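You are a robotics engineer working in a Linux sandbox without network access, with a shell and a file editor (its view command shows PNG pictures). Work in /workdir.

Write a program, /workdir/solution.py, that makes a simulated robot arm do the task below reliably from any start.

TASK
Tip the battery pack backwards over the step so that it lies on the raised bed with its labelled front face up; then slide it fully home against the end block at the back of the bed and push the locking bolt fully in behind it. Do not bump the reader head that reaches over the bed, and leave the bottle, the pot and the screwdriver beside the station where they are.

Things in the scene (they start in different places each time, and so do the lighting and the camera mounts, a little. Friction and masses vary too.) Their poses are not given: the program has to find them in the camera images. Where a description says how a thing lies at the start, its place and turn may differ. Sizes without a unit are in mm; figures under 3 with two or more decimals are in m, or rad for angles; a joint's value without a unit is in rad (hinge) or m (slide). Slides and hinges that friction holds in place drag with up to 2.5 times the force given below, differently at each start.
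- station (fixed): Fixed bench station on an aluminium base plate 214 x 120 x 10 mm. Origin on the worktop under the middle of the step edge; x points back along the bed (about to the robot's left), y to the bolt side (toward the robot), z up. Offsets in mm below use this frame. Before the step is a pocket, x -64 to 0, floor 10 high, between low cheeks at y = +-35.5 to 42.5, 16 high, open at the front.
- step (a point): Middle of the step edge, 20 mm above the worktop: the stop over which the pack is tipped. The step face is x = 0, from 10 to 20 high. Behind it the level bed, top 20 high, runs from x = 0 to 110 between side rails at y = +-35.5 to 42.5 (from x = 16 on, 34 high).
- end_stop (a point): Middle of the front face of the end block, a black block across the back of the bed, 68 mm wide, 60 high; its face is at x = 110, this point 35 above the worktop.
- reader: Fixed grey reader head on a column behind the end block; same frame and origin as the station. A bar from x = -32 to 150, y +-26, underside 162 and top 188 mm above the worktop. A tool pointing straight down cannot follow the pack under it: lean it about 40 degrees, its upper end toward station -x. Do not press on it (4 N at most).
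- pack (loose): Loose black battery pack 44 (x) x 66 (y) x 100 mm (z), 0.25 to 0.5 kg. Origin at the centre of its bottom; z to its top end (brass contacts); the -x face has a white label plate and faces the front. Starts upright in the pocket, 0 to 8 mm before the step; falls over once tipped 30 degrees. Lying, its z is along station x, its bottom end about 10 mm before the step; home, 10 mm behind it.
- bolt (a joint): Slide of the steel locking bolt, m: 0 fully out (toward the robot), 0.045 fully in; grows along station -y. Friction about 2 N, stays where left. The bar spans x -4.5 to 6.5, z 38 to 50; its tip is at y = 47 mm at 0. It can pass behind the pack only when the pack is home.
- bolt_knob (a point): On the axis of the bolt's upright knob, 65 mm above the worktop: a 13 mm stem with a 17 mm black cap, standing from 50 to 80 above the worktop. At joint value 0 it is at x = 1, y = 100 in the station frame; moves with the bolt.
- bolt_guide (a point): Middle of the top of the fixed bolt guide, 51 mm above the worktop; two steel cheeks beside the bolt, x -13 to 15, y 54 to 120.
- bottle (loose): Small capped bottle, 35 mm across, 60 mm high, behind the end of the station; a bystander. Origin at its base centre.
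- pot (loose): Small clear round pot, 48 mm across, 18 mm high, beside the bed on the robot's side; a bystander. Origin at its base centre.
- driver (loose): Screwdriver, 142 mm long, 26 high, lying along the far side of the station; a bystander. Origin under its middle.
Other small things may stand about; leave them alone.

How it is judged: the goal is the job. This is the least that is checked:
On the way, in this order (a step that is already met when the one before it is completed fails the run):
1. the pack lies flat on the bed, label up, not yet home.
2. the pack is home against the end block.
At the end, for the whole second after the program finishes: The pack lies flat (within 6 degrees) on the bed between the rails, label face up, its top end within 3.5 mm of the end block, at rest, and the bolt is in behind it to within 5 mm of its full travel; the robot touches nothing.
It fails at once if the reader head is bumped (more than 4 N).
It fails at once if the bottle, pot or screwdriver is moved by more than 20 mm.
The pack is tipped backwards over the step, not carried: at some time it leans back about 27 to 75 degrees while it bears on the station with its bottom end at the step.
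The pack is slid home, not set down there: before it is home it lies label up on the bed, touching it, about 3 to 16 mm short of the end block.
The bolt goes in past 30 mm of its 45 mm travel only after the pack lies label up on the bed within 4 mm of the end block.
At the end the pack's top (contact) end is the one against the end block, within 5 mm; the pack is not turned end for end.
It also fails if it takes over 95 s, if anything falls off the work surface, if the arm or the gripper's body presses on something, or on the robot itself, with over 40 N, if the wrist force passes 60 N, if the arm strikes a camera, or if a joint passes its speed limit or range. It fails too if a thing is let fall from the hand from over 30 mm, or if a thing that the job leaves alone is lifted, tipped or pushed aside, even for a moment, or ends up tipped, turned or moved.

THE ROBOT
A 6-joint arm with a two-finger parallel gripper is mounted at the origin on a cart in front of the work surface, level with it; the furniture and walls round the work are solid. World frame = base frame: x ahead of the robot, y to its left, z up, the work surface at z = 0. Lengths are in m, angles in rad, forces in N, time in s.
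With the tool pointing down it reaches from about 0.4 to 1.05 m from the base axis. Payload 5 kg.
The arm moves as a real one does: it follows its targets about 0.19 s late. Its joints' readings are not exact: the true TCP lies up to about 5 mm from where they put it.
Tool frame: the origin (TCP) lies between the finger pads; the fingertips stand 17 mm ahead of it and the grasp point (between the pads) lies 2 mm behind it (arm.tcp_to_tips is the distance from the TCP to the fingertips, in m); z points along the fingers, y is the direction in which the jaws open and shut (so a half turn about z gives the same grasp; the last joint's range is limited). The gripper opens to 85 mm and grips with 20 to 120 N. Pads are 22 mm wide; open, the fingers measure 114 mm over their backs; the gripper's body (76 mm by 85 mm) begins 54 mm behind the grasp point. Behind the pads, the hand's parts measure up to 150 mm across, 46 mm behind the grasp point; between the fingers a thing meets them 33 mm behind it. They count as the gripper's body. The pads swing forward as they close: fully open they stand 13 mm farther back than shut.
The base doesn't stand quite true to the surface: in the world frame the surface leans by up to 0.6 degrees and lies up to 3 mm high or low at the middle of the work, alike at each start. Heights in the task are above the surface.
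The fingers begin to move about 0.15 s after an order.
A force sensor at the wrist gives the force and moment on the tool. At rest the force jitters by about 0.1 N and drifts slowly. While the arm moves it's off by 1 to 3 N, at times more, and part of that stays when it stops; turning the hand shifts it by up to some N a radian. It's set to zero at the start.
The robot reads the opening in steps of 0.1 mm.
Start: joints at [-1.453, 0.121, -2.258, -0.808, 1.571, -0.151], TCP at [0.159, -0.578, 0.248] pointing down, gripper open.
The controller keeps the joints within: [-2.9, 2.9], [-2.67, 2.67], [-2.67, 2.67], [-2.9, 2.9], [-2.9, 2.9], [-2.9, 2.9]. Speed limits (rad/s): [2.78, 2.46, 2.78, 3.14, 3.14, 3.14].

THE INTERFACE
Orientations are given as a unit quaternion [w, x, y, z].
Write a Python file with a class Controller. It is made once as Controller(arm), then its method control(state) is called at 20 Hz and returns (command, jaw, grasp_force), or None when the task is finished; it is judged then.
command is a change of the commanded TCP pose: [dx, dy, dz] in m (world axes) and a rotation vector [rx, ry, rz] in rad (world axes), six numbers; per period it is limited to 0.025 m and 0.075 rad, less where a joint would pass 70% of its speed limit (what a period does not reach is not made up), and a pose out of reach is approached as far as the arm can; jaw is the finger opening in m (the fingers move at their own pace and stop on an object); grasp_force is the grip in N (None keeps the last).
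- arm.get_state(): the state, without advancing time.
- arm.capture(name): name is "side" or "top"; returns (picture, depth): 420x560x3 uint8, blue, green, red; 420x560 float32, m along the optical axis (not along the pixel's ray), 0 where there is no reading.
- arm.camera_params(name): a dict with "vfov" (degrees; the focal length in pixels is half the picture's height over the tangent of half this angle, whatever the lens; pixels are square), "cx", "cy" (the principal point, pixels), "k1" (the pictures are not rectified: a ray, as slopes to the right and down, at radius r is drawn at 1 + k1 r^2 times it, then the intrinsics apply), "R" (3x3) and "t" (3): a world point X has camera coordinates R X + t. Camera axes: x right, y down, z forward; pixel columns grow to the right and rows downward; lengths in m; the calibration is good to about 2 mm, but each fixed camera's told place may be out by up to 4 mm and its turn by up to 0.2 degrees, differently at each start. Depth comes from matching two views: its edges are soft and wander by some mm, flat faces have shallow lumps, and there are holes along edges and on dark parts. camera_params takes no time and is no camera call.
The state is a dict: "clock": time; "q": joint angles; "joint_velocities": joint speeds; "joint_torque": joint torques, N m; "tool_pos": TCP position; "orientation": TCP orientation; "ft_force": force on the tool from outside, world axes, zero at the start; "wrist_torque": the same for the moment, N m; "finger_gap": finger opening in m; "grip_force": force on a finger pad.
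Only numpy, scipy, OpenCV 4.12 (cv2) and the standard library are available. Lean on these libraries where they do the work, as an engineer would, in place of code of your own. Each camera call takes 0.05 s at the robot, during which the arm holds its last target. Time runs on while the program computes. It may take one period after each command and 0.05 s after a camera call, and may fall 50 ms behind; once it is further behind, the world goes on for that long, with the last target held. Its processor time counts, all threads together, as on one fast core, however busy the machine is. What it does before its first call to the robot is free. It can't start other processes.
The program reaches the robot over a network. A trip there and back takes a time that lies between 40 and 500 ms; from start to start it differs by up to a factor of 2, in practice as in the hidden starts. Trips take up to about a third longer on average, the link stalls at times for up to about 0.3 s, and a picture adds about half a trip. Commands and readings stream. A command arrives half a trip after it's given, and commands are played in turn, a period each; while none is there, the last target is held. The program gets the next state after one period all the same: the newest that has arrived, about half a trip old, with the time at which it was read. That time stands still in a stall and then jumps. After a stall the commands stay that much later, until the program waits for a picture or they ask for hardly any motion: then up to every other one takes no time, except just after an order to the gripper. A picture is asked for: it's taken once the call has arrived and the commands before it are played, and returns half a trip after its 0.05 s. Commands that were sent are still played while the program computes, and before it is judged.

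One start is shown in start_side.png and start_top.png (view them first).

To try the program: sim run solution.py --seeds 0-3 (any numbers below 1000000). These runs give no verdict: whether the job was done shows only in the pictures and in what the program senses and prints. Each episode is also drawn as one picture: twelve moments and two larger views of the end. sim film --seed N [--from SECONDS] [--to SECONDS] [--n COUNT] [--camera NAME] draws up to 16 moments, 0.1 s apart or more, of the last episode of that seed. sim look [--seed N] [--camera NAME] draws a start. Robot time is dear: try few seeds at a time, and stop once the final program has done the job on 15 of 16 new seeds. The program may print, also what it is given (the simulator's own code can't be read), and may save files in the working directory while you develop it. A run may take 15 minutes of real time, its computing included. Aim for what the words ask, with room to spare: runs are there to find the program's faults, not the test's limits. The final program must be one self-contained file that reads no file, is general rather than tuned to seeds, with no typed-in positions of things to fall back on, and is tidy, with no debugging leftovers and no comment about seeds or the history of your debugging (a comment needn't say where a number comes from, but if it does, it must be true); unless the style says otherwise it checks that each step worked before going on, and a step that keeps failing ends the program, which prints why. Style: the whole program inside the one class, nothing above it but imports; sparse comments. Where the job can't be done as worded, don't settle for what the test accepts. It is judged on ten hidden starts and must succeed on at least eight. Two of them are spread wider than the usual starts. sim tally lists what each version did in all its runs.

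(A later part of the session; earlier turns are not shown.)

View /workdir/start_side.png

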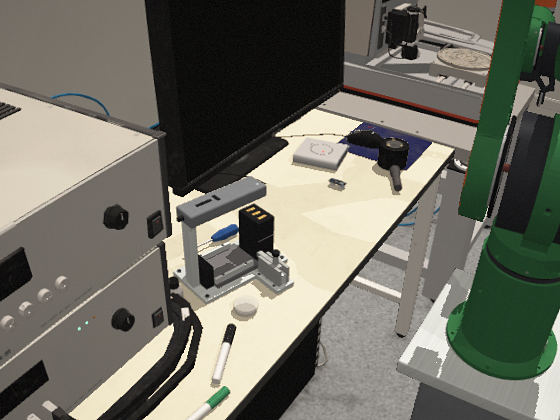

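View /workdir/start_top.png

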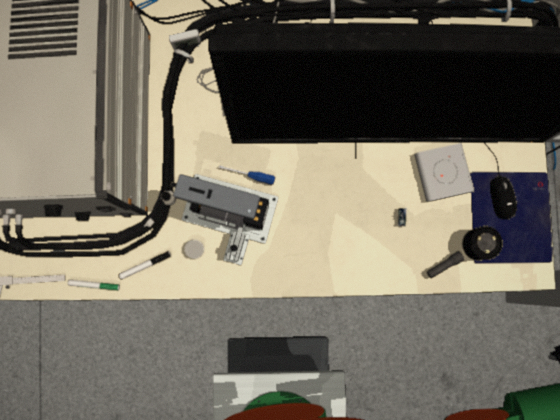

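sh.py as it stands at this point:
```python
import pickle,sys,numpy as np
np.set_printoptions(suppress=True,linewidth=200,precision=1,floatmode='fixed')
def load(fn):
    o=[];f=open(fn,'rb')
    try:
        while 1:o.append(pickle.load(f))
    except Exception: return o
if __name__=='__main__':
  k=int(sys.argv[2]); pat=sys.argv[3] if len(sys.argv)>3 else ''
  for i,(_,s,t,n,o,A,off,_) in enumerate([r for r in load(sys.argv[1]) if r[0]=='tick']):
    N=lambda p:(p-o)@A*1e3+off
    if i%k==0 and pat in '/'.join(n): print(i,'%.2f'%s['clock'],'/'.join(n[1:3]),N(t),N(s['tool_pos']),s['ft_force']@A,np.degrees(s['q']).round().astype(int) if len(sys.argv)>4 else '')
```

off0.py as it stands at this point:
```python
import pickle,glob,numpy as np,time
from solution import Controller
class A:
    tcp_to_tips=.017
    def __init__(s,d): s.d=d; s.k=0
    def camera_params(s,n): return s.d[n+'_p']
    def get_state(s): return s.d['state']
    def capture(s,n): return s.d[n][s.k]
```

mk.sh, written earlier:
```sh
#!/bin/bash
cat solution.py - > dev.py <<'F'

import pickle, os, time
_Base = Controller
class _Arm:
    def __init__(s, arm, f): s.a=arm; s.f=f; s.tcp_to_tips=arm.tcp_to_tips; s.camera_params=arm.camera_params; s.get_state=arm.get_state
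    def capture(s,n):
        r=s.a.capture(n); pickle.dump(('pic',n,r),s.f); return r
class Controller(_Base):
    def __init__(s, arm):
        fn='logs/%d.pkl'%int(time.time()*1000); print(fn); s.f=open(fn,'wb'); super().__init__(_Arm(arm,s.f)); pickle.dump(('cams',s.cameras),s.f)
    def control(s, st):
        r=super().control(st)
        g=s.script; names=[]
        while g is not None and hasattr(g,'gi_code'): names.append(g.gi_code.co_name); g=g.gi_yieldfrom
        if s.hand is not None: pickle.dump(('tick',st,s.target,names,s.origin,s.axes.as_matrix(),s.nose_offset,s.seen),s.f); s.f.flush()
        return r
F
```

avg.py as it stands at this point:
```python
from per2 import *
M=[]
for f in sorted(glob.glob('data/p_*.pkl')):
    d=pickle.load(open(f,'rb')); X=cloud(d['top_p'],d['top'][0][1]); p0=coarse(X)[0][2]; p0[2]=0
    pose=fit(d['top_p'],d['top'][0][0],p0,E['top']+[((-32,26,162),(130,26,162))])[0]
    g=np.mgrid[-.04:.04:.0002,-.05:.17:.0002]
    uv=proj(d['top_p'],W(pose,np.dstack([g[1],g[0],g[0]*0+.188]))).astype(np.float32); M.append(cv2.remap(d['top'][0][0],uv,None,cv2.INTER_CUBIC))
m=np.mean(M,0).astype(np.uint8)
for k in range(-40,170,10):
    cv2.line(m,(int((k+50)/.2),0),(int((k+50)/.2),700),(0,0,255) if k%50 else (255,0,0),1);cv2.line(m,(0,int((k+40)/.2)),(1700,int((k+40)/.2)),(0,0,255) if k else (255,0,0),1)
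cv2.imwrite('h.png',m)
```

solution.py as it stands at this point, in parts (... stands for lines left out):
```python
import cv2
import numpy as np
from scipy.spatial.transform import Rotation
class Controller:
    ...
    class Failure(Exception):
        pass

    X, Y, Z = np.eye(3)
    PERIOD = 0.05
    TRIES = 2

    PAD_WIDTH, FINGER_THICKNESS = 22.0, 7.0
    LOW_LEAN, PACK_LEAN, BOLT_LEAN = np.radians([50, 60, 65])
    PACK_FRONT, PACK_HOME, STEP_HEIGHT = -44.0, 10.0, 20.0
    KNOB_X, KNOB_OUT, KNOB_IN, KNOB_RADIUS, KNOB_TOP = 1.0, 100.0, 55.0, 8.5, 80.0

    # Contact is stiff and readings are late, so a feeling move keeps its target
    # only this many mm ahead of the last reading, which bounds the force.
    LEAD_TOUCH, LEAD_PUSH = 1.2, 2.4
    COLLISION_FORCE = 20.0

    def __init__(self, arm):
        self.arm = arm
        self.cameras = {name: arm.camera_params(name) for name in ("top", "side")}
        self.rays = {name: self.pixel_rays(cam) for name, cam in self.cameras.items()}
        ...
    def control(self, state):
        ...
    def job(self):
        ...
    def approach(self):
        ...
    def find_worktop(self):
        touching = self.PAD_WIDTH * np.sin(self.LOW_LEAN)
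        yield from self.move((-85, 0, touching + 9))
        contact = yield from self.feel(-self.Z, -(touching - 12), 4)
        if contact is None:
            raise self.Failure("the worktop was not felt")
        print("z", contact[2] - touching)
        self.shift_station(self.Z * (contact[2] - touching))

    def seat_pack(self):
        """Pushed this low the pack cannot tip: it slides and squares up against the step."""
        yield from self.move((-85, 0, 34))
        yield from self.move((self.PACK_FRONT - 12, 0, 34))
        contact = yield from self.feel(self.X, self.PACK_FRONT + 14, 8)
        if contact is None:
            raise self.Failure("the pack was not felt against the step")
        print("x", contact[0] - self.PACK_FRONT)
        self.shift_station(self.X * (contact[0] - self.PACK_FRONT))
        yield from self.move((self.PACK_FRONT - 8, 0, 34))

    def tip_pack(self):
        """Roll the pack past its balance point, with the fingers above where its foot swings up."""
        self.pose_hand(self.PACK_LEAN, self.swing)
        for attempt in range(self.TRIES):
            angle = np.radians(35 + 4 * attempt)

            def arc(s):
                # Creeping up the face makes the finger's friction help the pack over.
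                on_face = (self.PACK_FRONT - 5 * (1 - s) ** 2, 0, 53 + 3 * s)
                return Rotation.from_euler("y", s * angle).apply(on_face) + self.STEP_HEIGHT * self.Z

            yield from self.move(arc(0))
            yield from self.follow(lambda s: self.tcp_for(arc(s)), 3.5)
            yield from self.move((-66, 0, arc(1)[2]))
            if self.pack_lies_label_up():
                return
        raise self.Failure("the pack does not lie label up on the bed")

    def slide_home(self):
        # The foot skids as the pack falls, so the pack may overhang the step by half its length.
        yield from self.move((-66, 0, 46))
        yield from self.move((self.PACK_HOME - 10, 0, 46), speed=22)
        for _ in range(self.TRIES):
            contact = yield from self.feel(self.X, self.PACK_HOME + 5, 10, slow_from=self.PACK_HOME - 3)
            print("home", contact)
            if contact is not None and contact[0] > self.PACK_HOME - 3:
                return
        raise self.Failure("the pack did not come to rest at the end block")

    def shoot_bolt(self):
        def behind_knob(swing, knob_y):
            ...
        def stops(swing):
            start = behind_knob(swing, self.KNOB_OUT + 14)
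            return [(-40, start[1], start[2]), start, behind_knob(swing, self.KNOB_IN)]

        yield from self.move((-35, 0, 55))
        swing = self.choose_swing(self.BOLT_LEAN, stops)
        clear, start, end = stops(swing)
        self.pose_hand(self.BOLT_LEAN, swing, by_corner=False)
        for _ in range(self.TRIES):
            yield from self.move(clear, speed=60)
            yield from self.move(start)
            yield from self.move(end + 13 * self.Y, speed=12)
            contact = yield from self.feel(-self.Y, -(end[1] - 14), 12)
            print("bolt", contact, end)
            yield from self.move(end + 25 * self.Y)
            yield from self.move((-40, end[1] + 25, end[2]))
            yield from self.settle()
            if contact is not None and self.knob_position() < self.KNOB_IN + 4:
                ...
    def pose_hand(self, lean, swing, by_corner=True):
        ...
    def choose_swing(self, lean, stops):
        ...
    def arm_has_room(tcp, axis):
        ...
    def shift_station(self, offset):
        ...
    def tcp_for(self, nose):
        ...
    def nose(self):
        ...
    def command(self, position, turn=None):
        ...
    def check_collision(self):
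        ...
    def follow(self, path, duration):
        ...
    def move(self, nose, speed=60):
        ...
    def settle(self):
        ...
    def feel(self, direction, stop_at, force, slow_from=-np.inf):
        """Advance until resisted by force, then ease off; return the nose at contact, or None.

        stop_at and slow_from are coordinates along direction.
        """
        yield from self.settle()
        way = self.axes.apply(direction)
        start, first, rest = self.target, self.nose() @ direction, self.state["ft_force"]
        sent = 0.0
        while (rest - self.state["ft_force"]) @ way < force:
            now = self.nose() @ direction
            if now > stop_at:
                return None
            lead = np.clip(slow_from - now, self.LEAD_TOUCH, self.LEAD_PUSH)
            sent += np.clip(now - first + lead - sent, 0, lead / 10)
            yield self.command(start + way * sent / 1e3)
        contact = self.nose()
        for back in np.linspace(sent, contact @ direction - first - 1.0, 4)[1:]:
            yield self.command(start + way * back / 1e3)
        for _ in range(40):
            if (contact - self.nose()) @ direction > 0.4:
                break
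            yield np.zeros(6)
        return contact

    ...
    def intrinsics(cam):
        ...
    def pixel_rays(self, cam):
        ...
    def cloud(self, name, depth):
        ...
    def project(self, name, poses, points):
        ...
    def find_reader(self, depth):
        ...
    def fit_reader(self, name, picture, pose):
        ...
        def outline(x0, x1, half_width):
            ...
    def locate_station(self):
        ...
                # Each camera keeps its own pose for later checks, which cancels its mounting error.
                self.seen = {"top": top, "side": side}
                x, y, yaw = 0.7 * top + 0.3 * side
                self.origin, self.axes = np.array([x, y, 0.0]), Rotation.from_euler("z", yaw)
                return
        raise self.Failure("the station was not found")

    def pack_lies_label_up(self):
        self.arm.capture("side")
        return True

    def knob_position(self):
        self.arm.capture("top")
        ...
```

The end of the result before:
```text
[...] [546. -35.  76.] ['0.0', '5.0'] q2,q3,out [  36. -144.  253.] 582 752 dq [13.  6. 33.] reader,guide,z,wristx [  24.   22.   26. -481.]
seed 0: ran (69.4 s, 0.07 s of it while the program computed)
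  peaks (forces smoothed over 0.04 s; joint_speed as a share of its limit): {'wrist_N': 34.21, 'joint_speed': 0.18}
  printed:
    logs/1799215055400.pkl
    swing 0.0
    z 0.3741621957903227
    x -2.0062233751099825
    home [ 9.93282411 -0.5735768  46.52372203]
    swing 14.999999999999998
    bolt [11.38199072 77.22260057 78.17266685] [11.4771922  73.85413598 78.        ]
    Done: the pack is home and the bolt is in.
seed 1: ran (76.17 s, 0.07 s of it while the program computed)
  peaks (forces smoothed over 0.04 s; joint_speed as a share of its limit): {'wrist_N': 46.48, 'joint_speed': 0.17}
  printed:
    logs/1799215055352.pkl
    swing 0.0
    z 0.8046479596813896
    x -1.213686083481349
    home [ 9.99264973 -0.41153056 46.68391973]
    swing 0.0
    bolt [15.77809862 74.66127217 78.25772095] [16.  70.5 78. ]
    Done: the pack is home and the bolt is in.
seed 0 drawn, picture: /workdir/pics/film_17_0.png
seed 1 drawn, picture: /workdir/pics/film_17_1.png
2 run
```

```bash
cd /workdir; python3 sh.py logs/1799215055352.pkl 10 "" | awk '$2>9'
cat > pv.py <<'E'
import sys,cv2,numpy as np
from sh import load
rows=[]
for fn in sys.argv[1:]:
    P=[r for r in load(fn) if r[0]=='pic']; row=[]
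    for _,n,(im,z) in P[2:]:
        b=(140,160) if n=='side' else (170,135)
        row.append(cv2.resize(im[b[1]:b[1]+160,b[0]:b[0]+190],None,fx=3,fy=3,interpolation=cv2.INTER_CUBIC))
    row=(row+[row[0]*0]*3)[:3]; rows.append(np.hstack(row))
cv2.imwrite('c.png',np.vstack(rows))
E
python3 pv.py logs/1799215055400.pkl logs/1799215055352.pkl
```

View /workdir/c.png

```text
160 9.42 find_worktop/feel [-85.0   0.0  23.7] [-85.2   0.1  25.5] [-0.2  0.3 -0.8] 
170 9.92 find_worktop/feel [-85.0   0.0  22.9] [-85.2   0.2  24.7] [-0.5  0.4 -0.8] 
180 10.43 find_worktop/feel [-85.0   0.0  21.7] [-85.0   0.4  23.4] [-0.2  0.1 -0.7] 
190 10.91 find_worktop/feel [-85.0   0.0  21.1] [-85.3  -0.0  23.0] [-0.2 -0.1 -0.8] 
200 11.42 find_worktop/feel [-85.0   0.0  19.9] [-85.3  -0.0  21.8] [-0.3  0.1 -1.0] 
210 11.93 find_worktop/feel [-85.0   0.0  19.2] [-85.3  -0.1  21.1] [-0.5  0.1 -0.9] 
220 12.41 find_worktop/feel [-85.0   0.0  18.4] [-85.3  -0.1  20.3] [-0.5  0.3 -0.7] 
230 12.93 find_worktop/feel [-85.0   0.0  17.4] [-85.3  -0.0  19.1] [-0.4  0.2 -0.7] 
240 13.42 find_worktop/feel [-85.0   0.0  16.7] [-85.3  -0.1  18.5] [-0.3  0.3 -0.7] 
250 13.92 find_worktop/feel [-85.0   0.0  16.5] [-85.3  -0.1  17.7] [0.5 2.5 3.4] 
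260 14.44 find_worktop/feel [-85.0   0.0  18.0] [-85.3  -0.3  17.3] [-0.7 18.6 31.4] 
270 14.90 find_worktop/feel [-85.0   0.0  18.0] [-85.3  -0.4  17.9] [-0.0  0.2 -1.0] 
280 15.46 seat_pack/move [-85.0   0.0  23.1] [-85.5  -0.4  17.8] [-0.4  0.2 -1.0] 
290 15.82 seat_pack/move [-85.0   0.0  34.0] [-85.5  -0.3  17.8] [-0.4  0.1 -1.3] 
300 16.45 seat_pack/move [-76.2   0.0  34.0] [-85.6  -0.5  31.2] [-0.1  0.0 -1.0] 
310 16.92 seat_pack/move [-57.2  -0.0  34.0] [-85.0   0.2  34.0] [-0.4  0.1 -0.8] 
320 17.43 seat_pack/feel [-56.0  -0.0  34.0] [-70.2   0.1  34.4] [-0.4  0.4 -1.0] 
330 17.93 seat_pack/feel [-56.0  -0.0  34.0] [-56.8  -0.2  34.7] [-0.3  0.2 -0.9] 
340 18.43 seat_pack/feel [-55.5  -0.0  34.0] [-56.5  -0.2  34.8] [-0.5  0.4 -1.1] 
350 18.93 seat_pack/feel [-54.6  -0.0  34.0] [-56.3  -0.0  34.5] [-0.4  0.3 -0.8] 
360 19.41 seat_pack/feel [-53.8  -0.0  34.0] [-55.3  -0.0  34.5] [-0.4 -0.1 -1.0] 
370 19.95 seat_pack/feel [-52.9  -0.0  34.0] [-54.7  -0.1  34.5] [-0.5  0.2 -1.0] 
380 20.43 seat_pack/feel [-51.8  -0.0  34.0] [-53.6  -0.0  34.5] [-0.3  0.2 -1.3] 
390 20.93 seat_pack/feel [-51.2  -0.0  34.0] [-52.9  -0.1  34.5] [-0.7  0.1 -1.1] 
400 21.44 seat_pack/feel [-50.2  -0.0  34.0] [-52.0  -0.0  34.4] [-0.5  0.3 -1.1] 
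410 21.93 seat_pack/feel [-49.6  -0.0  34.0] [-51.1  -0.1  34.5] [-1.5  0.2 -1.3] 
420 22.43 seat_pack/feel [-48.7  -0.0  34.0] [-50.5  -0.1  34.5] [-1.2  0.2 -1.3] 
430 22.93 seat_pack/feel [-47.7  -0.0  34.0] [-49.5  -0.0  34.5] [-1.2 -0.1 -0.7] 
440 23.34 seat_pack/feel [-47.0  -0.0  34.0] [-48.7  -0.1  34.5] [-1.1  0.5 -1.0] 
450 23.85 seat_pack/feel [-46.2  -0.0  34.0] [-47.9  -0.1  34.5] [-1.3  0.0 -0.6] 
460 24.45 seat_pack/feel [-45.1  -0.0  34.0] [-46.7  -0.0  34.5] [-1.0  0.3 -0.5] 
470 24.91 seat_pack/feel [-44.4  -0.0  34.0] [-46.1  -0.0  34.5] [-1.1  0.1 -1.0] 
480 25.42 seat_pack/feel [-43.6  -0.0  34.0] [-45.3  -0.1  34.5] [-4.5  0.8 -0.8] 
490 25.93 seat_pack/feel [-45.7  -0.0  34.0] [-45.1  -0.2  34.6] [-11.3   2.3   1.1] 
500 26.39 seat_pack/feel [-45.7  -0.0  34.0] [-45.0  -0.3  34.6] [-16.5   4.7   2.7] 
510 26.93 seat_pack/feel [-45.7  -0.0  34.0] [-45.2   0.2  34.4] [-10.4  -4.2   3.9] 
520 27.44 seat_pack/feel [-45.7  -0.0  34.0] [-45.2   0.2  34.4] [-10.2  -4.2   3.6] 
530 27.94 seat_pack/move [-44.8  -0.0  34.0] [-44.0   0.2  34.4] [-10.2  -4.4   3.5] 
540 28.31 seat_pack/move [-51.6   0.0  34.0] [-44.0   0.2  34.4] [-10.3  -4.1   3.6] 
550 28.93 tip_pack/move [-51.5   0.0  42.4] [-46.6   0.9  37.3] [-0.2  0.1 -0.9] 
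560 29.46 tip_pack/move [-49.5   0.0  66.2] [-51.9   0.5  37.9] [-0.2 -0.0 -0.8] 
570 29.96 tip_pack/follow [-49.0   0.0  73.0] [-50.9   0.0  54.5] [-0.0 -0.4 -1.4] 
580 30.42 tip_pack/follow [-47.4  -0.0  74.2] [-50.3  -1.0  73.0] [-0.1 -0.3 -1.4] 
590 30.85 tip_pack/follow [-41.1   0.0  78.5] [-49.0   0.2  73.3] [-0.3  0.2 -1.2] 
600 31.43 tip_pack/follow [-30.4  -0.0  84.1] [-45.3  -0.1  76.6] [-0.4  0.2 -0.8] 
610 31.93 tip_pack/follow [-18.4  -0.0  88.4] [-39.1  -0.3  80.7] [-4.1  0.8  2.7] 
620 32.38 tip_pack/follow [-9.0 -0.0 90.4] [-29.2  -0.6  85.9] [-4.7  1.2  8.1] 
630 32.92 tip_pack/follow [-4.5 -0.0 91.0] [-16.1   0.1  89.3] [-0.4 -0.0 -0.8] 
640 33.46 tip_pack/move [-4.0 -0.0 91.1] [-7.4 -0.0 91.2] [-0.3  0.3 -1.2] 
650 33.81 tip_pack/move [-18.8  -0.0  91.1] [-4.9 -0.0 91.5] [-0.4 -0.0 -1.4] 
660 34.39 tip_pack/move [-51.1   0.0  91.1] [-5.5  1.1 91.1] [-0.2  0.7 -1.4] 
670 34.92 tip_pack/move [-65.9   0.0  91.1] [-31.0  -0.2  91.7] [-0.5  0.2 -0.9] 
680 36.36 slide_home/move [-66.0   0.0  85.1] [-66.3  -0.1  91.6] [-0.0  0.4 -1.0] 
690 36.72 slide_home/move [-66.0   0.0  58.7] [-66.3  -0.0  91.5] [-0.3  0.5 -1.3] 
700 37.35 slide_home/move [-66.0   0.0  46.0] [-66.8  -0.8  74.4] [ 0.0  0.0 -1.0] 
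710 37.79 slide_home/move [-65.0   0.0  46.0] [-66.2   0.1  53.4] [-0.3  0.0 -1.2] 
720 38.28 slide_home/move [-58.7   0.0  46.0] [-66.1   0.3  46.5] [-0.4 -0.1 -0.9] 
730 38.83 slide_home/move [-46.0  -0.0  46.0] [-64.0  -0.4  46.5] [-0.4  0.1 -1.0] 
740 39.27 slide_home/move [-29.7   0.0  46.0] [-55.7  -0.1  46.5] [-0.3  0.5 -1.0] 
750 39.85 slide_home/move [-14.3  -0.0  46.0] [-44.3   0.1  46.4] [-0.3  0.6 -1.2] 
760 40.33 slide_home/move [-4.0  0.0 46.0] [-28.6  -0.0  46.5] [-0.4  0.2 -1.1] 
770 40.82 slide_home/move [-0.2 -0.0 46.0] [-14.1  -0.1  46.5] [-1.1  0.2 -0.9] 
780 41.33 slide_home/feel [ 0.0  0.0 46.0] [-4.1 -0.2 46.7] [-0.9  0.2 -1.6] 
790 41.85 slide_home/feel [ 0.0  0.0 46.0] [-0.6 -0.2 46.7] [-1.3  0.3 -0.5] 
800 42.36 slide_home/feel [ 1.2  0.0 46.0] [-0.3 -0.1 46.5] [-1.4 -0.3  0.1] 
810 42.79 slide_home/feel [ 2.6  0.0 46.0] [-0.3  0.0 46.5] [-1.4  0.1 -0.1] 
820 43.34 slide_home/feel [ 4.4 -0.0 46.0] [ 1.6  0.0 46.4] [-1.4  0.4  0.3] 
830 43.74 slide_home/feel [ 5.3  0.0 46.0] [ 2.5 -0.1 46.5] [-1.4  0.4 -0.7] 
840 44.36 slide_home/feel [ 7.5 -0.0 46.0] [ 4.8 -0.0 46.5] [-1.6  0.2 -0.2] 
850 44.83 slide_home/feel [ 7.5 -0.0 46.0] [ 5.7 -0.1 46.5] [-1.5  0.1 -0.9] 
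860 45.36 slide_home/feel [ 8.7  0.0 46.0] [ 7.1 -0.0 46.5] [-1.4  0.4 -0.4] 
870 45.80 slide_home/feel [ 9.3  0.0 46.0] [ 7.6 -0.0 46.5] [-1.6  0.3 -1.0] 
880 46.34 slide_home/feel [10.1 -0.0 46.0] [ 8.4 -0.1 46.5] [-1.7  0.5 -0.5] 
890 46.85 slide_home/feel [11.2 -0.0 46.0] [ 9.5 -0.1 46.5] [-2.5  0.3 -0.4] 
900 47.32 slide_home/feel [11.4 -0.0 46.0] [ 9.8 -0.2 46.5] [-6.7 -1.2 -1.2] 
910 47.87 slide_home/feel [ 9.4  0.0 46.0] [10.1 -0.5 46.7] [-13.3  -2.8  -3.5] 
920 48.25 slide_home/feel [ 9.4  0.0 46.0] [10.1 -0.5 46.7] [-15.4  -3.3  -3.4] 
930 48.73 slide_home/feel [ 9.4  0.0 46.0] [ 9.9  0.2 46.4] [-12.0  -4.9   3.9] 
940 49.35 slide_home/feel [ 9.4  0.0 46.0] [ 9.9  0.2 46.4] [-12.2  -5.0   3.9] 
950 49.84 shoot_bolt/move [ 9.3  0.0 46.0] [ 9.9  0.1 46.4] [-11.9  -5.3   4.0] 
960 50.36 shoot_bolt/move [-5.7  0.0 49.1] [ 9.9  0.1 46.4] [-12.4  -5.1   4.0] 
970 50.87 shoot_bolt/move [-30.8  -0.0  54.1] [ 5.4  1.7 46.1] [ 0.2 -0.2 -1.0] 
980 51.33 shoot_bolt/move [-35.2   0.2  56.8] [-12.5   0.5  52.2] [ 0.3  0.3 -1.3] 
990 51.86 shoot_bolt/move [-35.6  10.6  58.5] [-34.1  -0.1  56.9] [-0.5  0.2 -0.7] 
1000 52.28 shoot_bolt/move [-36.7  41.9  63.6] [-35.5   0.3  57.4] [-0.3  0.2 -1.0] 
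1010 52.84 shoot_bolt/move [-38.3  83.6  70.5] [-36.2  17.2  60.1] [ 0.1 -0.0 -1.0] 
1020 53.32 shoot_bolt/move [-39.5 116.7  75.9] [-37.5  50.7  65.7] [-0.8  0.6 -0.7] 
1030 53.78 shoot_bolt/move [-40.0 129.1  77.9] [-39.0  89.2  72.0] [ 0.0  0.5 -1.4] 
1040 54.33 shoot_bolt/move [-37.3 129.5  78.0] [-40.1 121.2  77.2] [-0.1 -0.1 -1.0] 
1050 54.80 shoot_bolt/move [-12.0 129.5  78.0] [-40.3 129.1  78.4] [-0.3 -0.1 -1.5] 
1060 55.36 shoot_bolt/move [ 13.3 129.5  78.0] [-27.4 129.5  78.4] [-0.5 -0.0 -0.8] 
1070 55.85 shoot_bolt/move [ 16.0 129.5  78.0] [ -0.1 129.3  78.5] [-0.6  0.4 -0.9] 
1080 56.37 shoot_bolt/move [ 16.0 128.1  78.0] [ 15.2 129.4  78.5] [-0.1  0.3 -0.9] 
1090 56.84 shoot_bolt/move [ 16.0 123.9  78.0] [ 15.7 129.2  78.6] [-0.3  0.3 -1.2] 
1100 57.24 shoot_bolt/move [ 16.0 116.6  78.0] [ 16.0 127.7  78.5] [-0.2  0.4 -1.5] 
1110 57.84 shoot_bolt/move [ 16.0 107.5  78.0] [ 15.7 120.9  78.5] [-0.2  0.1 -1.1] 
1120 58.36 shoot_bolt/move [16.0 98.1 78.0] [ 15.7 112.4  78.4] [-0.1  3.9 -0.0] 
1130 58.83 shoot_bolt/move [16.0 90.3 78.0] [ 15.7 103.9  78.5] [-0.5  2.8 -1.3] 
1140 59.36 shoot_bolt/move [16.0 85.4 78.0] [15.7 94.5 78.5] [ 0.3  3.1 -1.5] 
1150 59.81 shoot_bolt/move [16.0 83.6 78.0] [15.7 88.4 78.5] [ 0.8  3.1 -2.7] 
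1160 60.30 shoot_bolt/feel [16.0 83.5 78.0] [15.7 84.6 78.5] [ 1.2  3.1 -3.1] 
1170 60.83 shoot_bolt/feel [16.0 83.1 78.0] [15.7 83.5 78.5] [ 1.3  3.3 -3.7] 
1180 61.29 shoot_bolt/feel [16.0 82.2 78.0] [15.7 83.4 78.5] [ 1.4  3.4 -3.3] 
1190 61.85 shoot_bolt/feel [16.0 81.4 78.0] [15.7 82.5 78.5] [ 1.0  3.0 -2.2] 
1200 62.34 shoot_bolt/feel [16.0 80.8 78.0] [15.7 82.1 78.5] [ 1.0  3.3 -2.4] 
1210 62.86 shoot_bolt/feel [16.0 79.8 78.0] [15.7 80.9 78.5] [ 1.0  3.2 -2.1] 
1220 63.36 shoot_bolt/feel [16.0 79.1 78.0] [15.7 80.4 78.5] [ 1.0  2.8 -2.6] 
1230 63.85 shoot_bolt/feel [16.0 78.3 78.0] [15.7 79.5 78.5] [ 0.9  2.9 -2.1] 
1240 64.35 shoot_bolt/feel [16.0 77.4 78.0] [15.7 78.7 78.5] [ 0.7  3.3 -2.0] 
1250 64.85 shoot_bolt/feel [16.0 76.7 78.0] [15.7 77.9 78.5] [ 1.0  3.3 -2.2] 
1260 65.28 shoot_bolt/feel [16.0 75.9 78.0] [15.7 77.2 78.5] [ 0.8  3.0 -2.6] 
1270 65.81 shoot_bolt/feel [16.0 75.2 78.0] [15.7 76.4 78.5] [ 1.3  3.4 -2.7] 
1280 66.33 shoot_bolt/feel [16.0 74.3 78.0] [15.7 75.5 78.5] [ 1.0  3.0 -2.6] 
1290 66.82 shoot_bolt/feel [16.0 73.6 78.0] [15.7 74.9 78.4] [0.1 8.3 1.1] 
1300 67.28 shoot_bolt/feel [16.0 75.6 78.0] [15.8 74.6 78.2] [-2.0 17.2  7.3] 
1310 67.81 shoot_bolt/feel [16.0 75.6 78.0] [15.8 74.4 78.1] [-3.4 24.5 12.5] 
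1320 68.33 shoot_bolt/feel [16.0 75.6 78.0] [15.8 74.7 78.3] [-2.5 13.8  3.3] 
1330 68.83 shoot_bolt/feel [16.0 75.6 78.0] [15.8 74.7 78.3] [-2.9 13.5  3.2] 
1340 69.33 shoot_bolt/feel [16.0 75.6 78.0] [15.8 74.7 78.3] [-2.9 13.3  3.2] 
1350 69.86 shoot_bolt/move [16.0 85.6 78.0] [15.8 74.7 78.3] [-2.9 13.3  3.3] 
1360 70.33 shoot_bolt/move [16.0 95.5 78.0] [15.6 76.3 78.7] [-0.1 -0.0 -1.0] 
1370 70.84 shoot_bolt/move [ 5.9 95.5 78.0] [15.5 92.4 78.7] [ 0.0 -0.2 -1.2] 
1380 71.32 shoot_bolt/move [-24.6  95.5  78.0] [15.3 95.9 78.2] [-0.3  0.4 -1.0] 
1390 71.79 shoot_bolt/move [-39.9  95.5  78.0] [-2.2 95.2 78.8] [-0.5  0.3 -0.9] 
1400 72.28 shoot_bolt/settle [-40.0  95.5  78.0] [-30.8  95.3  78.5] [ 0.2  0.4 -1.2] 
1410 72.83 shoot_bolt/settle [-40.0  95.5  78.0] [-40.0  95.6  78.5] [-0.2  0.1 -0.8]
```

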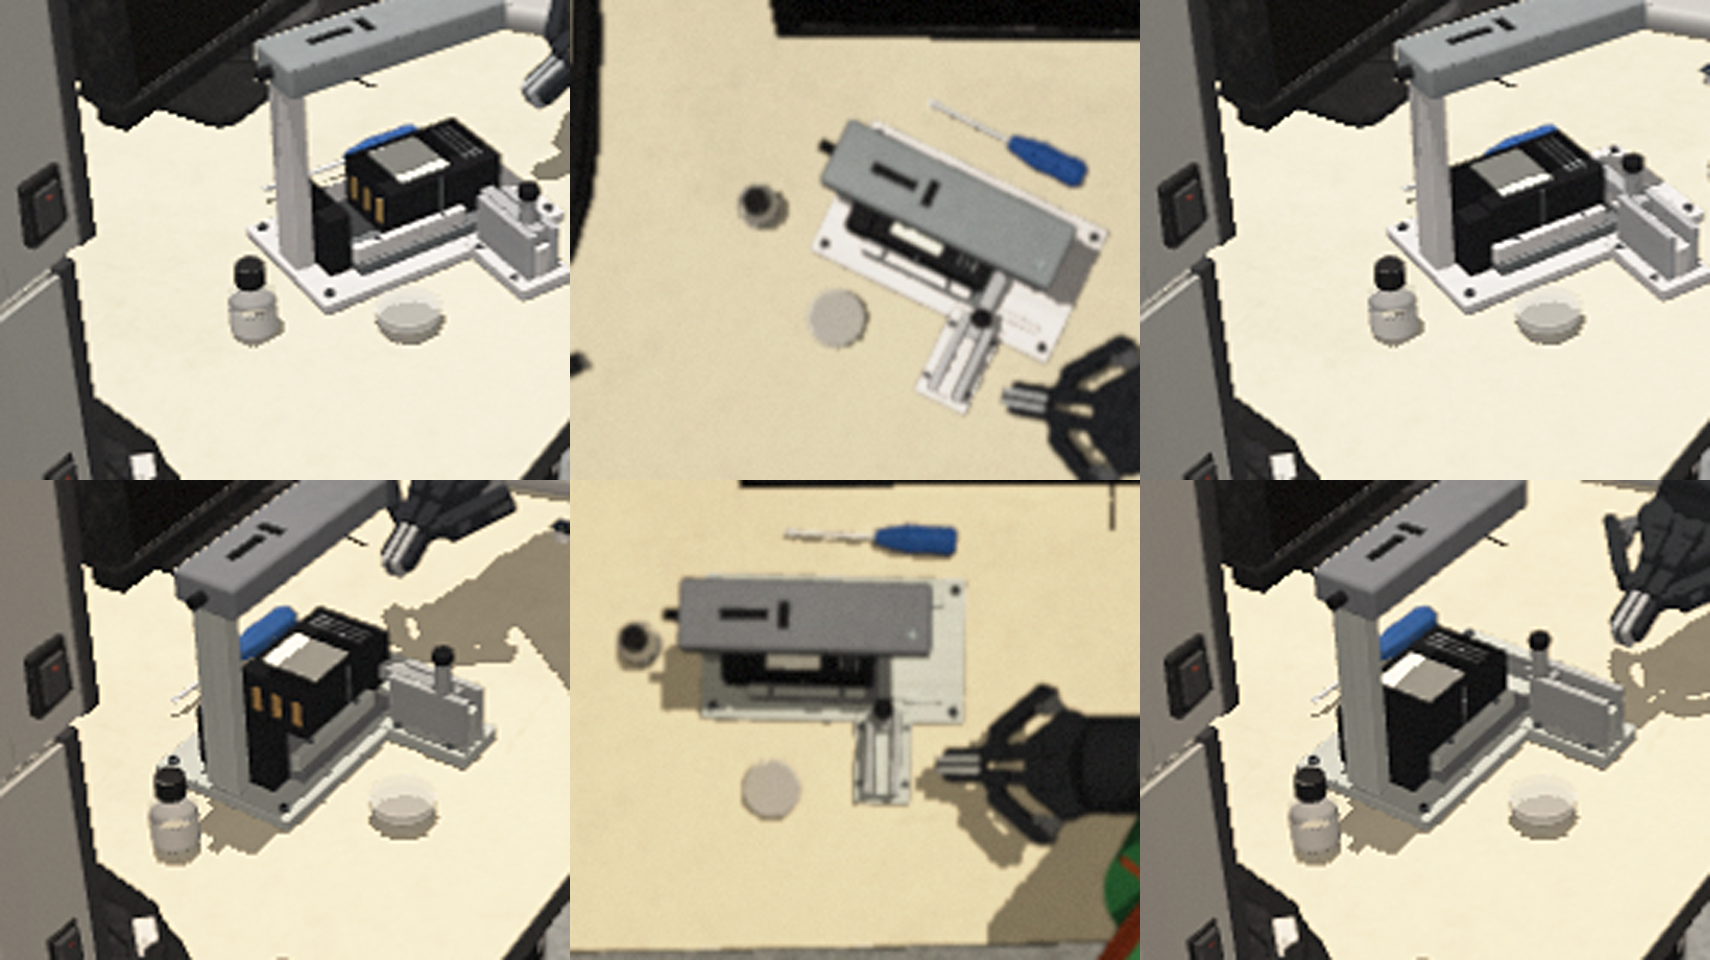

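```bash
cd /workdir; python3 - <<'E'
s=open('solution.py').read()
def rep(a,b):
    global s
    assert s.count(a)==1,a
    s=s.replace(a,b)
def blk(a,b,t):
    global s
    i=s.index(a); j=s.index(b) if b else len(s); s=s[:i]+t+s[j:]
rep("LEAD_TOUCH, LEAD_PUSH = 1.2, 2.4","LEAD_DOWN, LEAD_ACROSS = 0.8, 1.6")
rep("touching + 9)","touching + 7)")
rep("self.feel(-self.Z, -(touching - 12), 4)","self.feel(-self.Z, 17, 2.5, self.LEAD_DOWN)")
rep("self.feel(self.X, self.PACK_FRONT + 14, 8)","self.feel(self.X, 26, 8, self.LEAD_ACROSS)")
rep("self.feel(self.X, self.PACK_HOME + 5, 10, slow_from=self.PACK_HOME - 3)","self.feel(self.X, 11, 10, self.LEAD_ACROSS)")
rep("(self.PACK_HOME - 10, 0, 46), speed=22)","(self.PACK_HOME - 6, 0, 46), speed=20)")
rep("self.feel(-self.Y, -(end[1] - 14), 12)","self.feel(-self.Y, 28, 12, self.LEAD_ACROSS)")
rep("end + 13 * self.Y","end + 14 * self.Y")
rep("FINGER_THICKNESS = 22.0, 7.0","FINGER_THICKNESS = 22.0, 8.0")
rep("(self.PACK_FRONT - 5 * (1 - s) ** 2, 0, 53 + 3 * s)","(self.PACK_FRONT - 4 * (1 - s) ** 2, 0, 46 + 10 * s)")
rep('''            if self.pack_lies_label_up():
                return
        raise self.Failure("the pack does not lie label up on the bed")
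''','''            height, label_contrast = self.look_at_bed()
            print("bed", height, label_contrast)
            if height > 45:
                if height > 85 or label_contrast < 1.25:
                    raise self.Failure("the pack fell, but does not lie label up on the bed")
                return
        raise self.Failure("the pack did not fall over")
''')
rep('''            yield from self.settle()
            if contact is not None and self.knob''','''            if contact is not None and self.knob''')
blk("    def feel(","    # Vision",'''    def feel(self, direction, reach, force, lead):
        """Advance until resisted by force, then ease off; return the nose at contact, or None."""
        yield from self.settle()
        way = self.axes.apply(direction)
        start, first, rest = self.target, self.nose(), self.state["ft_force"]

        def resistance():
            return (rest - self.state["ft_force"]) @ way

        sent = 0.0
        while resistance() < force:
            gone = (self.nose() - first) @ direction
            if gone > reach:
                return None
            sent += np.clip(gone + lead - sent, 0, lead / 10)
            yield self.command(start + way * sent / 1e3)
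        contact = self.nose()
        for back in np.linspace(sent, sent - lead - 2.5, 6)[1:]:
            yield self.command(start + way * back / 1e3)
        for _ in range(40):
            if resistance() < force / 2:
                break
            yield np.zeros(6)
        return contact

''')
blk("    def pack_lies_label_up",None,'''    def sample(self, name, image, xs, ys, zs):
        """Image values on a grid of station points, indexed [x, y, z]."""
        grid = np.stack(np.meshgrid(xs, ys, zs, indexing="ij"), -1)
        pixels = self.project(name, self.seen[name], grid.reshape(-1, 3))
        return cv2.remap(image.astype(np.float32), pixels, None, cv2.INTER_LINEAR).reshape(grid.shape[:3])

    def look_at_bed(self):
        """Height of whatever is on the bed, and how much a label on it outshines the pack's side."""
        picture, depth = self.arm.capture("side")
        grey = cv2.cvtColor(picture, cv2.COLOR_BGR2GRAY)
        heights = self.sample("side", self.cloud("side", depth)[..., 2], range(20, 50, 2), range(-10, 20, 2), [64])
        label = max(np.median(self.sample("side", grey, range(x, x + 24, 2), range(-10, 16, 2), [64]))
                    for x in range(10, 65, 5))
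        side = np.median(self.sample("side", grey, range(20, 50, 2), [33], range(46, 60, 2)))
        return np.nanmedian(heights) * 1e3, (label + 10) / (side + 10)

    def knob_position(self):
        """Station y of the knob's black cap, the darkest spot along the bolt."""
        grey = cv2.cvtColor(self.arm.capture("top")[0], cv2.COLOR_BGR2GRAY)
        ys = np.arange(self.KNOB_IN - 14, self.KNOB_OUT + 12, 0.5)
        strip = self.sample("top", grey, self.KNOB_X + np.arange(-5, 6), ys, [self.KNOB_TOP]).mean(axis=(0, 2))
        y = ys[cv2.GaussianBlur(strip, (0, 0), 8).argmin()]
        print("knob", y)
        return y
''')
open('solution.py','w').write(s)
E
cat > off2.py <<'E'
import pickle,glob,numpy as np
from off0 import A
from solution import Controller
from sh import load
for f in sorted(glob.glob('data/p_*.pkl')):
    a=A(pickle.load(open(f,'rb'))); c=Controller(a); c.locate_station(); print('upright',np.round(c.look_at_bed(),2),end=' '); c.knob_position()
for f in sorted(glob.glob('logs/*')):
    L=load(f); P=[r for r in L if r[0]=='pic']
    d={n+'_p':L[0][1][n] for n in('top','side')}; d['state']=[r for r in L if r[0]=='tick'][0][1]; d['top']=[r[2] for r in P if r[1]=='top']; d['side']=[r[2] for r in P if r[1]=='side']
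    a=A(d); c=Controller(a); c.locate_station(); a.k=1; print(f,np.round(c.look_at_bed(),2),end=' '); c.knob_position()
E
python3 off2.py
```

```text
upright [8.8 2.0] knob 99.5
upright [25.8  5.5] knob 95.5
upright [21.4  3.1] knob 102.5
upright [19.5  1.7] knob 100.5
upright [14.5  2.4] knob 95.0
upright [17.5  3.2] knob 97.0
upright [29.9  1.6] knob 97.5
upright [24.9  2.8] knob 93.0
upright [14.3  4.1] knob 100.0
upright [11.8  1.7] knob 100.5
upright [14.9  1.2] knob 91.5
upright [10.5  1.5] knob 100.0
logs/1799215055352.pkl [71.1  5.7] knob 57.5
logs/1799215055400.pkl [59.3  4.6] knob 54.5
```

```bash
cd /workdir; sed -i 's/self.KNOB_IN + 4:/self.KNOB_IN + 8:/' solution.py; mkdir -p old; mv logs/* old/; ./mk.sh; sim run dev.py --seeds 2-7 | grep -v drawn
```

```text
seed 2: ran (59.09 s, 0.07 s of it while the program computed)
  peaks (forces smoothed over 0.04 s; joint_speed as a share of its limit): {'wrist_N': 30.47, 'joint_speed': 0.16}
  printed:
    logs/1799215227242.pkl
    swing 0.0
    z 0.36326585967184144
    x -3.240754372569725
    bed 66.1834 4.516941
    home [10.21346276 -0.28100828 46.45079779]
    swing 14.999999999999998
    bolt [10.96750239 82.78881803 78.09465552] [11.21837315 74.82006181 78.        ]
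    knob 60.0
    Done: the pack is home and the bolt is in.
seed 3: ran (62.99 s, 0.12 s of it while the program computed)
  peaks (forces smoothed over 0.04 s; joint_speed as a share of its limit): {'wrist_N': 31.74, 'joint_speed': 0.18}
  printed:
    logs/1799215227234.pkl
    swing 0.0
    z 0.7370114243482675
    x 4.25076372898895
    bed 70.306854 4.1445785
    home [ 9.78568486 -0.16098014 46.44009847]
    swing 5.0
    bolt [14.31349439 79.43757635 78.23930915] [14.50485072 72.74454866 78.        ]
    knob 57.5
    Done: the pack is home and the bolt is in.
seed 4: ran (61.78 s, 0.1 s of it while the program computed)
  peaks (forces smoothed over 0.04 s; joint_speed as a share of its limit): {'wrist_N': 30.04, 'joint_speed': 0.19}
  printed:
    logs/1799215227237.pkl
    swing 5.0
    z 0.6420638322061372
    x 1.6138898549023963
    bed 62.160614 2.164458
    home [ 9.59477708 -0.47537393 46.47754219]
    swing 20.0
    bolt [ 9.23373571 77.42347573 78.04951518] [ 9.45205695 75.63523039 78.        ]
    knob 57.5
    Done: the pack is home and the bolt is in.
seed 5: ran (68.66 s, 0.05 s of it while the program computed)
  peaks (forces smoothed over 0.04 s; joint_speed as a share of its limit): {'wrist_N': 34.58, 'joint_speed': 0.18}
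  printed:
    logs/1799215227333.pkl
    swing 0.0
    z 0.6725163307298097
    x 1.0533914463423457
    bed 69.29144 6.015245
    home [ 9.82948345 -0.19112746 46.43446778]
    swing 5.0
    bolt [14.33830586 78.05287068 78.22178593] [14.50485072 72.74454866 78.        ]
    knob 58.0
    Done: the pack is home and the bolt is in.
seed 6: ran (63.71 s, 0.07 s of it while the program computed)
  peaks (forces smoothed over 0.04 s; joint_speed as a share of its limit): {'wrist_N': 31.9, 'joint_speed': 0.16}
  printed:
    logs/1799215287776.pkl
    swing 0.0
    z 0.48936382331009654
    x 2.024638980366916
    bed 78.43427 5.928163
    home [ 9.82663952 -0.21218517 46.42581882]
    swing 10.0
    bolt [12.74748386 80.78393391 78.20909154] [12.90692136 73.85405059 78.        ]
    knob 57.5
    Done: the pack is home and the bolt is in.
seed 7: ran (60.4 s, 0.07 s of it while the program computed)
  peaks (forces smoothed over 0.04 s; joint_speed as a share of its limit): {'wrist_N': 31.63, 'joint_speed': 0.17}
  printed:
    logs/1799215289158.pkl
    swing 0.0
    z 0.29465083842108086
    x 0.21142731405083026
    bed 67.4129 3.9240048
    home [10.02909478 -0.20963547 46.44299976]
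    swing 14.999999999999998
    bolt [10.96933495 80.95545339 78.14445189] [11.21837315 74.82006181 78.        ]
    knob 57.0
    Done: the pack is home and the bolt is in.
6 run
```

```bash
cd /workdir; cat > kb.py <<'E'
import pickle,glob,numpy as np,cv2,sys
from off0 import A
from solution import Controller
from sh import load
T=[];T2=[]
for f in sorted(glob.glob('logs/*')):
    L=load(f); P=[r for r in L if r[0]=='pic']; K=[r for r in L if r[0]=='tick']
    d={n+'_p':L[0][1][n] for n in('top','side')}; d['state']=K[0][1]; d['top']=[r[2] for r in P if r[1]=='top']; d['side']=[r[2] for r in P if r[1]=='side']
    a=A(d); c=Controller(a); c.locate_station(); k0=c.knob_position()
    B=[(((k[1]['tool_pos']-k[4])@k[5]*1e3+k[6])[1],(k[1]['ft_force']@k[5])[1]) for k in K if 'shoot_bolt' in k[3]]
    B=np.array(B); i0=B[:,0].argmax(); B=B[i0:]; B=B[:B[:,1].argmax()]; base=np.median(B[:10,1]); j=np.argmax(np.convolve(B[:,1]-base>1.2,np.ones(5),'valid')==5)
    print(f,'start knob',k0,'travel felt %.1f'%(B[j,0]-B[np.argmax(B[:,1]-base>10),0]),'drag %.1f'%np.median(B[j:,1]-base),'side-top',((c.seen['side']-c.seen['top'])*[1e3,1e3,57]).round(1))
    col=[]
    for k in(0,-1):
        xs=np.arange(-70,50,.4); ys=np.arange(135,-10,-.4)
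        g=np.stack(np.meshgrid(xs,ys,[65]),-1)[:,:,0]
        px=c.project('top',c.seen['top'],g.reshape(-1,3)).reshape(len(ys),len(xs),2)
        im=cv2.remap(d['top'][k][0],px,None,cv2.INTER_CUBIC)
        for y in(55,100,120,2): cv2.line(im,(120,int((135-y)/.4)),(150,int((135-y)/.4)),(0,0,255))
        col.append(im)
    T.append(np.vstack(col))
cv2.imwrite('c.png',np.hstack(T[:6]))
E
python3 kb.py | grep -v ^knob; python3 sh.py logs/1799215227242.pkl 4 shoot_bolt/feel | cut -d' ' -f2- | head -40;  python3 sh.py logs/1799215227242.pkl 5 tip_pack/follow
```

View /workdir/c.png

```text
logs/1799215227234.pkl start knob 102.5 travel felt 45.3 drag 2.5 side-top [ 2.0 -5.4 -1.3]
logs/1799215227237.pkl start knob 95.0 travel felt 38.1 drag 3.5 side-top [4.0 0.0 0.6]
logs/1799215227242.pkl start knob 100.5 travel felt 41.4 drag 2.3 side-top [-3.3  6.4 -1.7]
logs/1799215227333.pkl start knob 97.0 travel felt 39.3 drag 4.3 side-top [ 2.7 -4.4  0.1]
logs/1799215287776.pkl start knob 97.0 travel felt 36.8 drag 3.8 side-top [ 2.0 -2.6  0.2]
logs/1799215289158.pkl start knob 100.0 travel felt 42.6 drag 3.0 side-top [ 2.0 -2.0 -0.3]
50.57 shoot_bolt/feel [11.2 88.8 78.0] [10.8 88.9 78.4] [-5.2  2.4 -0.8] 
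50.71 shoot_bolt/feel [11.2 88.7 78.0] [10.8 88.7 78.4] [-5.3  2.3 -0.9] 
50.94 shoot_bolt/feel [11.2 88.0 78.0] [10.8 88.7 78.4] [-5.3  2.6 -1.0] 
51.17 shoot_bolt/feel [11.2 87.4 78.0] [10.8 88.7 78.4] [-5.4  2.5 -0.8] 
51.34 shoot_bolt/feel [11.2 87.0 78.0] [10.8 88.5 78.4] [-5.0  2.3 -1.2] 
51.57 shoot_bolt/feel [11.2 86.5 78.0] [10.8 87.9 78.4] [-4.9  2.3 -1.0] 
51.71 shoot_bolt/feel [11.2 86.0 78.0] [10.8 87.5 78.4] [-5.2  2.5 -0.5] 
51.97 shoot_bolt/feel [11.2 85.3 78.0] [10.8 86.8 78.4] [-5.1  2.7 -0.4] 
52.09 shoot_bolt/feel [11.2 85.0 78.0] [10.8 86.5 78.4] [-4.9  2.4 -0.9] 
52.35 shoot_bolt/feel [11.2 84.4 78.0] [10.8 85.8 78.4] [-4.8  2.5 -0.8] 
52.56 shoot_bolt/feel [11.2 83.7 78.0] [10.8 85.2 78.4] [-4.8  2.5 -0.7] 
52.75 shoot_bolt/feel [11.2 83.3 78.0] [10.8 84.8 78.4] [-5.0  2.6 -0.8] 
52.90 shoot_bolt/feel [11.2 82.9 78.0] [10.8 84.4 78.4] [-5.6  2.4 -1.0] 
53.15 shoot_bolt/feel [11.2 82.3 78.0] [10.8 83.6 78.4] [-5.5  2.4 -0.9] 
53.36 shoot_bolt/feel [11.2 81.7 78.0] [10.8 83.2 78.4] [-5.2  4.2 -0.4] 
53.56 shoot_bolt/feel [11.2 81.5 78.0] [10.9 83.0 78.3] [-6.9  8.1  3.4] 
53.77 shoot_bolt/feel [11.2 81.3 78.0] [10.9 82.8 78.1] [-8.9 14.3  8.6] 
53.96 shoot_bolt/feel [11.2 84.6 78.0] [11.0 82.7 78.0] [-10.8  19.8  14.4] 
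54.17 shoot_bolt/feel [11.2 85.4 78.0] [11.0 82.6 78.0] [-11.9  21.8  16.0] 
54.37 shoot_bolt/feel [11.2 85.4 78.0] [11.0 82.6 77.9] [-12.1  22.4  16.6] 
470 24.40 tip_pack/follow [-48.0   0.0  66.0] [-50.1  -0.5  55.8] [-0.7 -0.0 -0.4] 
475 24.67 tip_pack/follow [-47.7  -0.0  66.3] [-49.2  -1.1  65.3] [-1.0 -0.1 -0.4] 
480 24.92 tip_pack/follow [-46.6   0.0  67.5] [-48.5  -0.4  66.7] [-0.3 -0.1 -0.6] 
485 25.12 tip_pack/follow [-44.4   0.0  69.7] [-48.1   0.1  66.4] [-0.1 -0.1 -0.3] 
490 25.42 tip_pack/follow [-41.1  -0.0  72.7] [-48.0  -0.0  66.6] [-0.5  0.0 -0.6] 
495 25.68 tip_pack/follow [-36.6  -0.0  76.3] [-46.5  -1.2  69.2] [-0.4  0.1 -0.2] 
500 25.88 tip_pack/follow [-31.1  -0.0  80.1] [-44.0  -0.4  71.0] [-1.7 -1.3 -0.9] 
505 26.16 tip_pack/follow [-25.2   0.0  83.5] [-39.8  -0.3  74.6] [-1.7 -0.5 -1.1] 
510 26.37 tip_pack/follow [-19.2   0.0  86.3] [-35.8  -0.2  77.6] [-1.2 -0.1 -1.3] 
515 26.64 tip_pack/follow [-13.8  -0.0  88.4] [-29.6  -0.2  81.6] [-1.0 -0.4 -0.6] 
520 26.89 tip_pack/follow [-9.4 -0.0 89.8] [-24.6  -0.2  84.4] [-0.8 -0.0 -0.4] 
525 27.17 tip_pack/follow [-6.3 -0.0 90.6] [-18.5  -0.5  87.9] [-0.5 -0.3 -0.2] 
530 27.39 tip_pack/follow [-4.5 -0.0 91.0] [-13.7  -0.2  89.1] [-0.4  0.5 -0.6] 
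535 27.67 tip_pack/follow [-4.0  0.0 91.1] [-9.0 -0.1 90.3] [-0.3 -0.1 -0.1]
```

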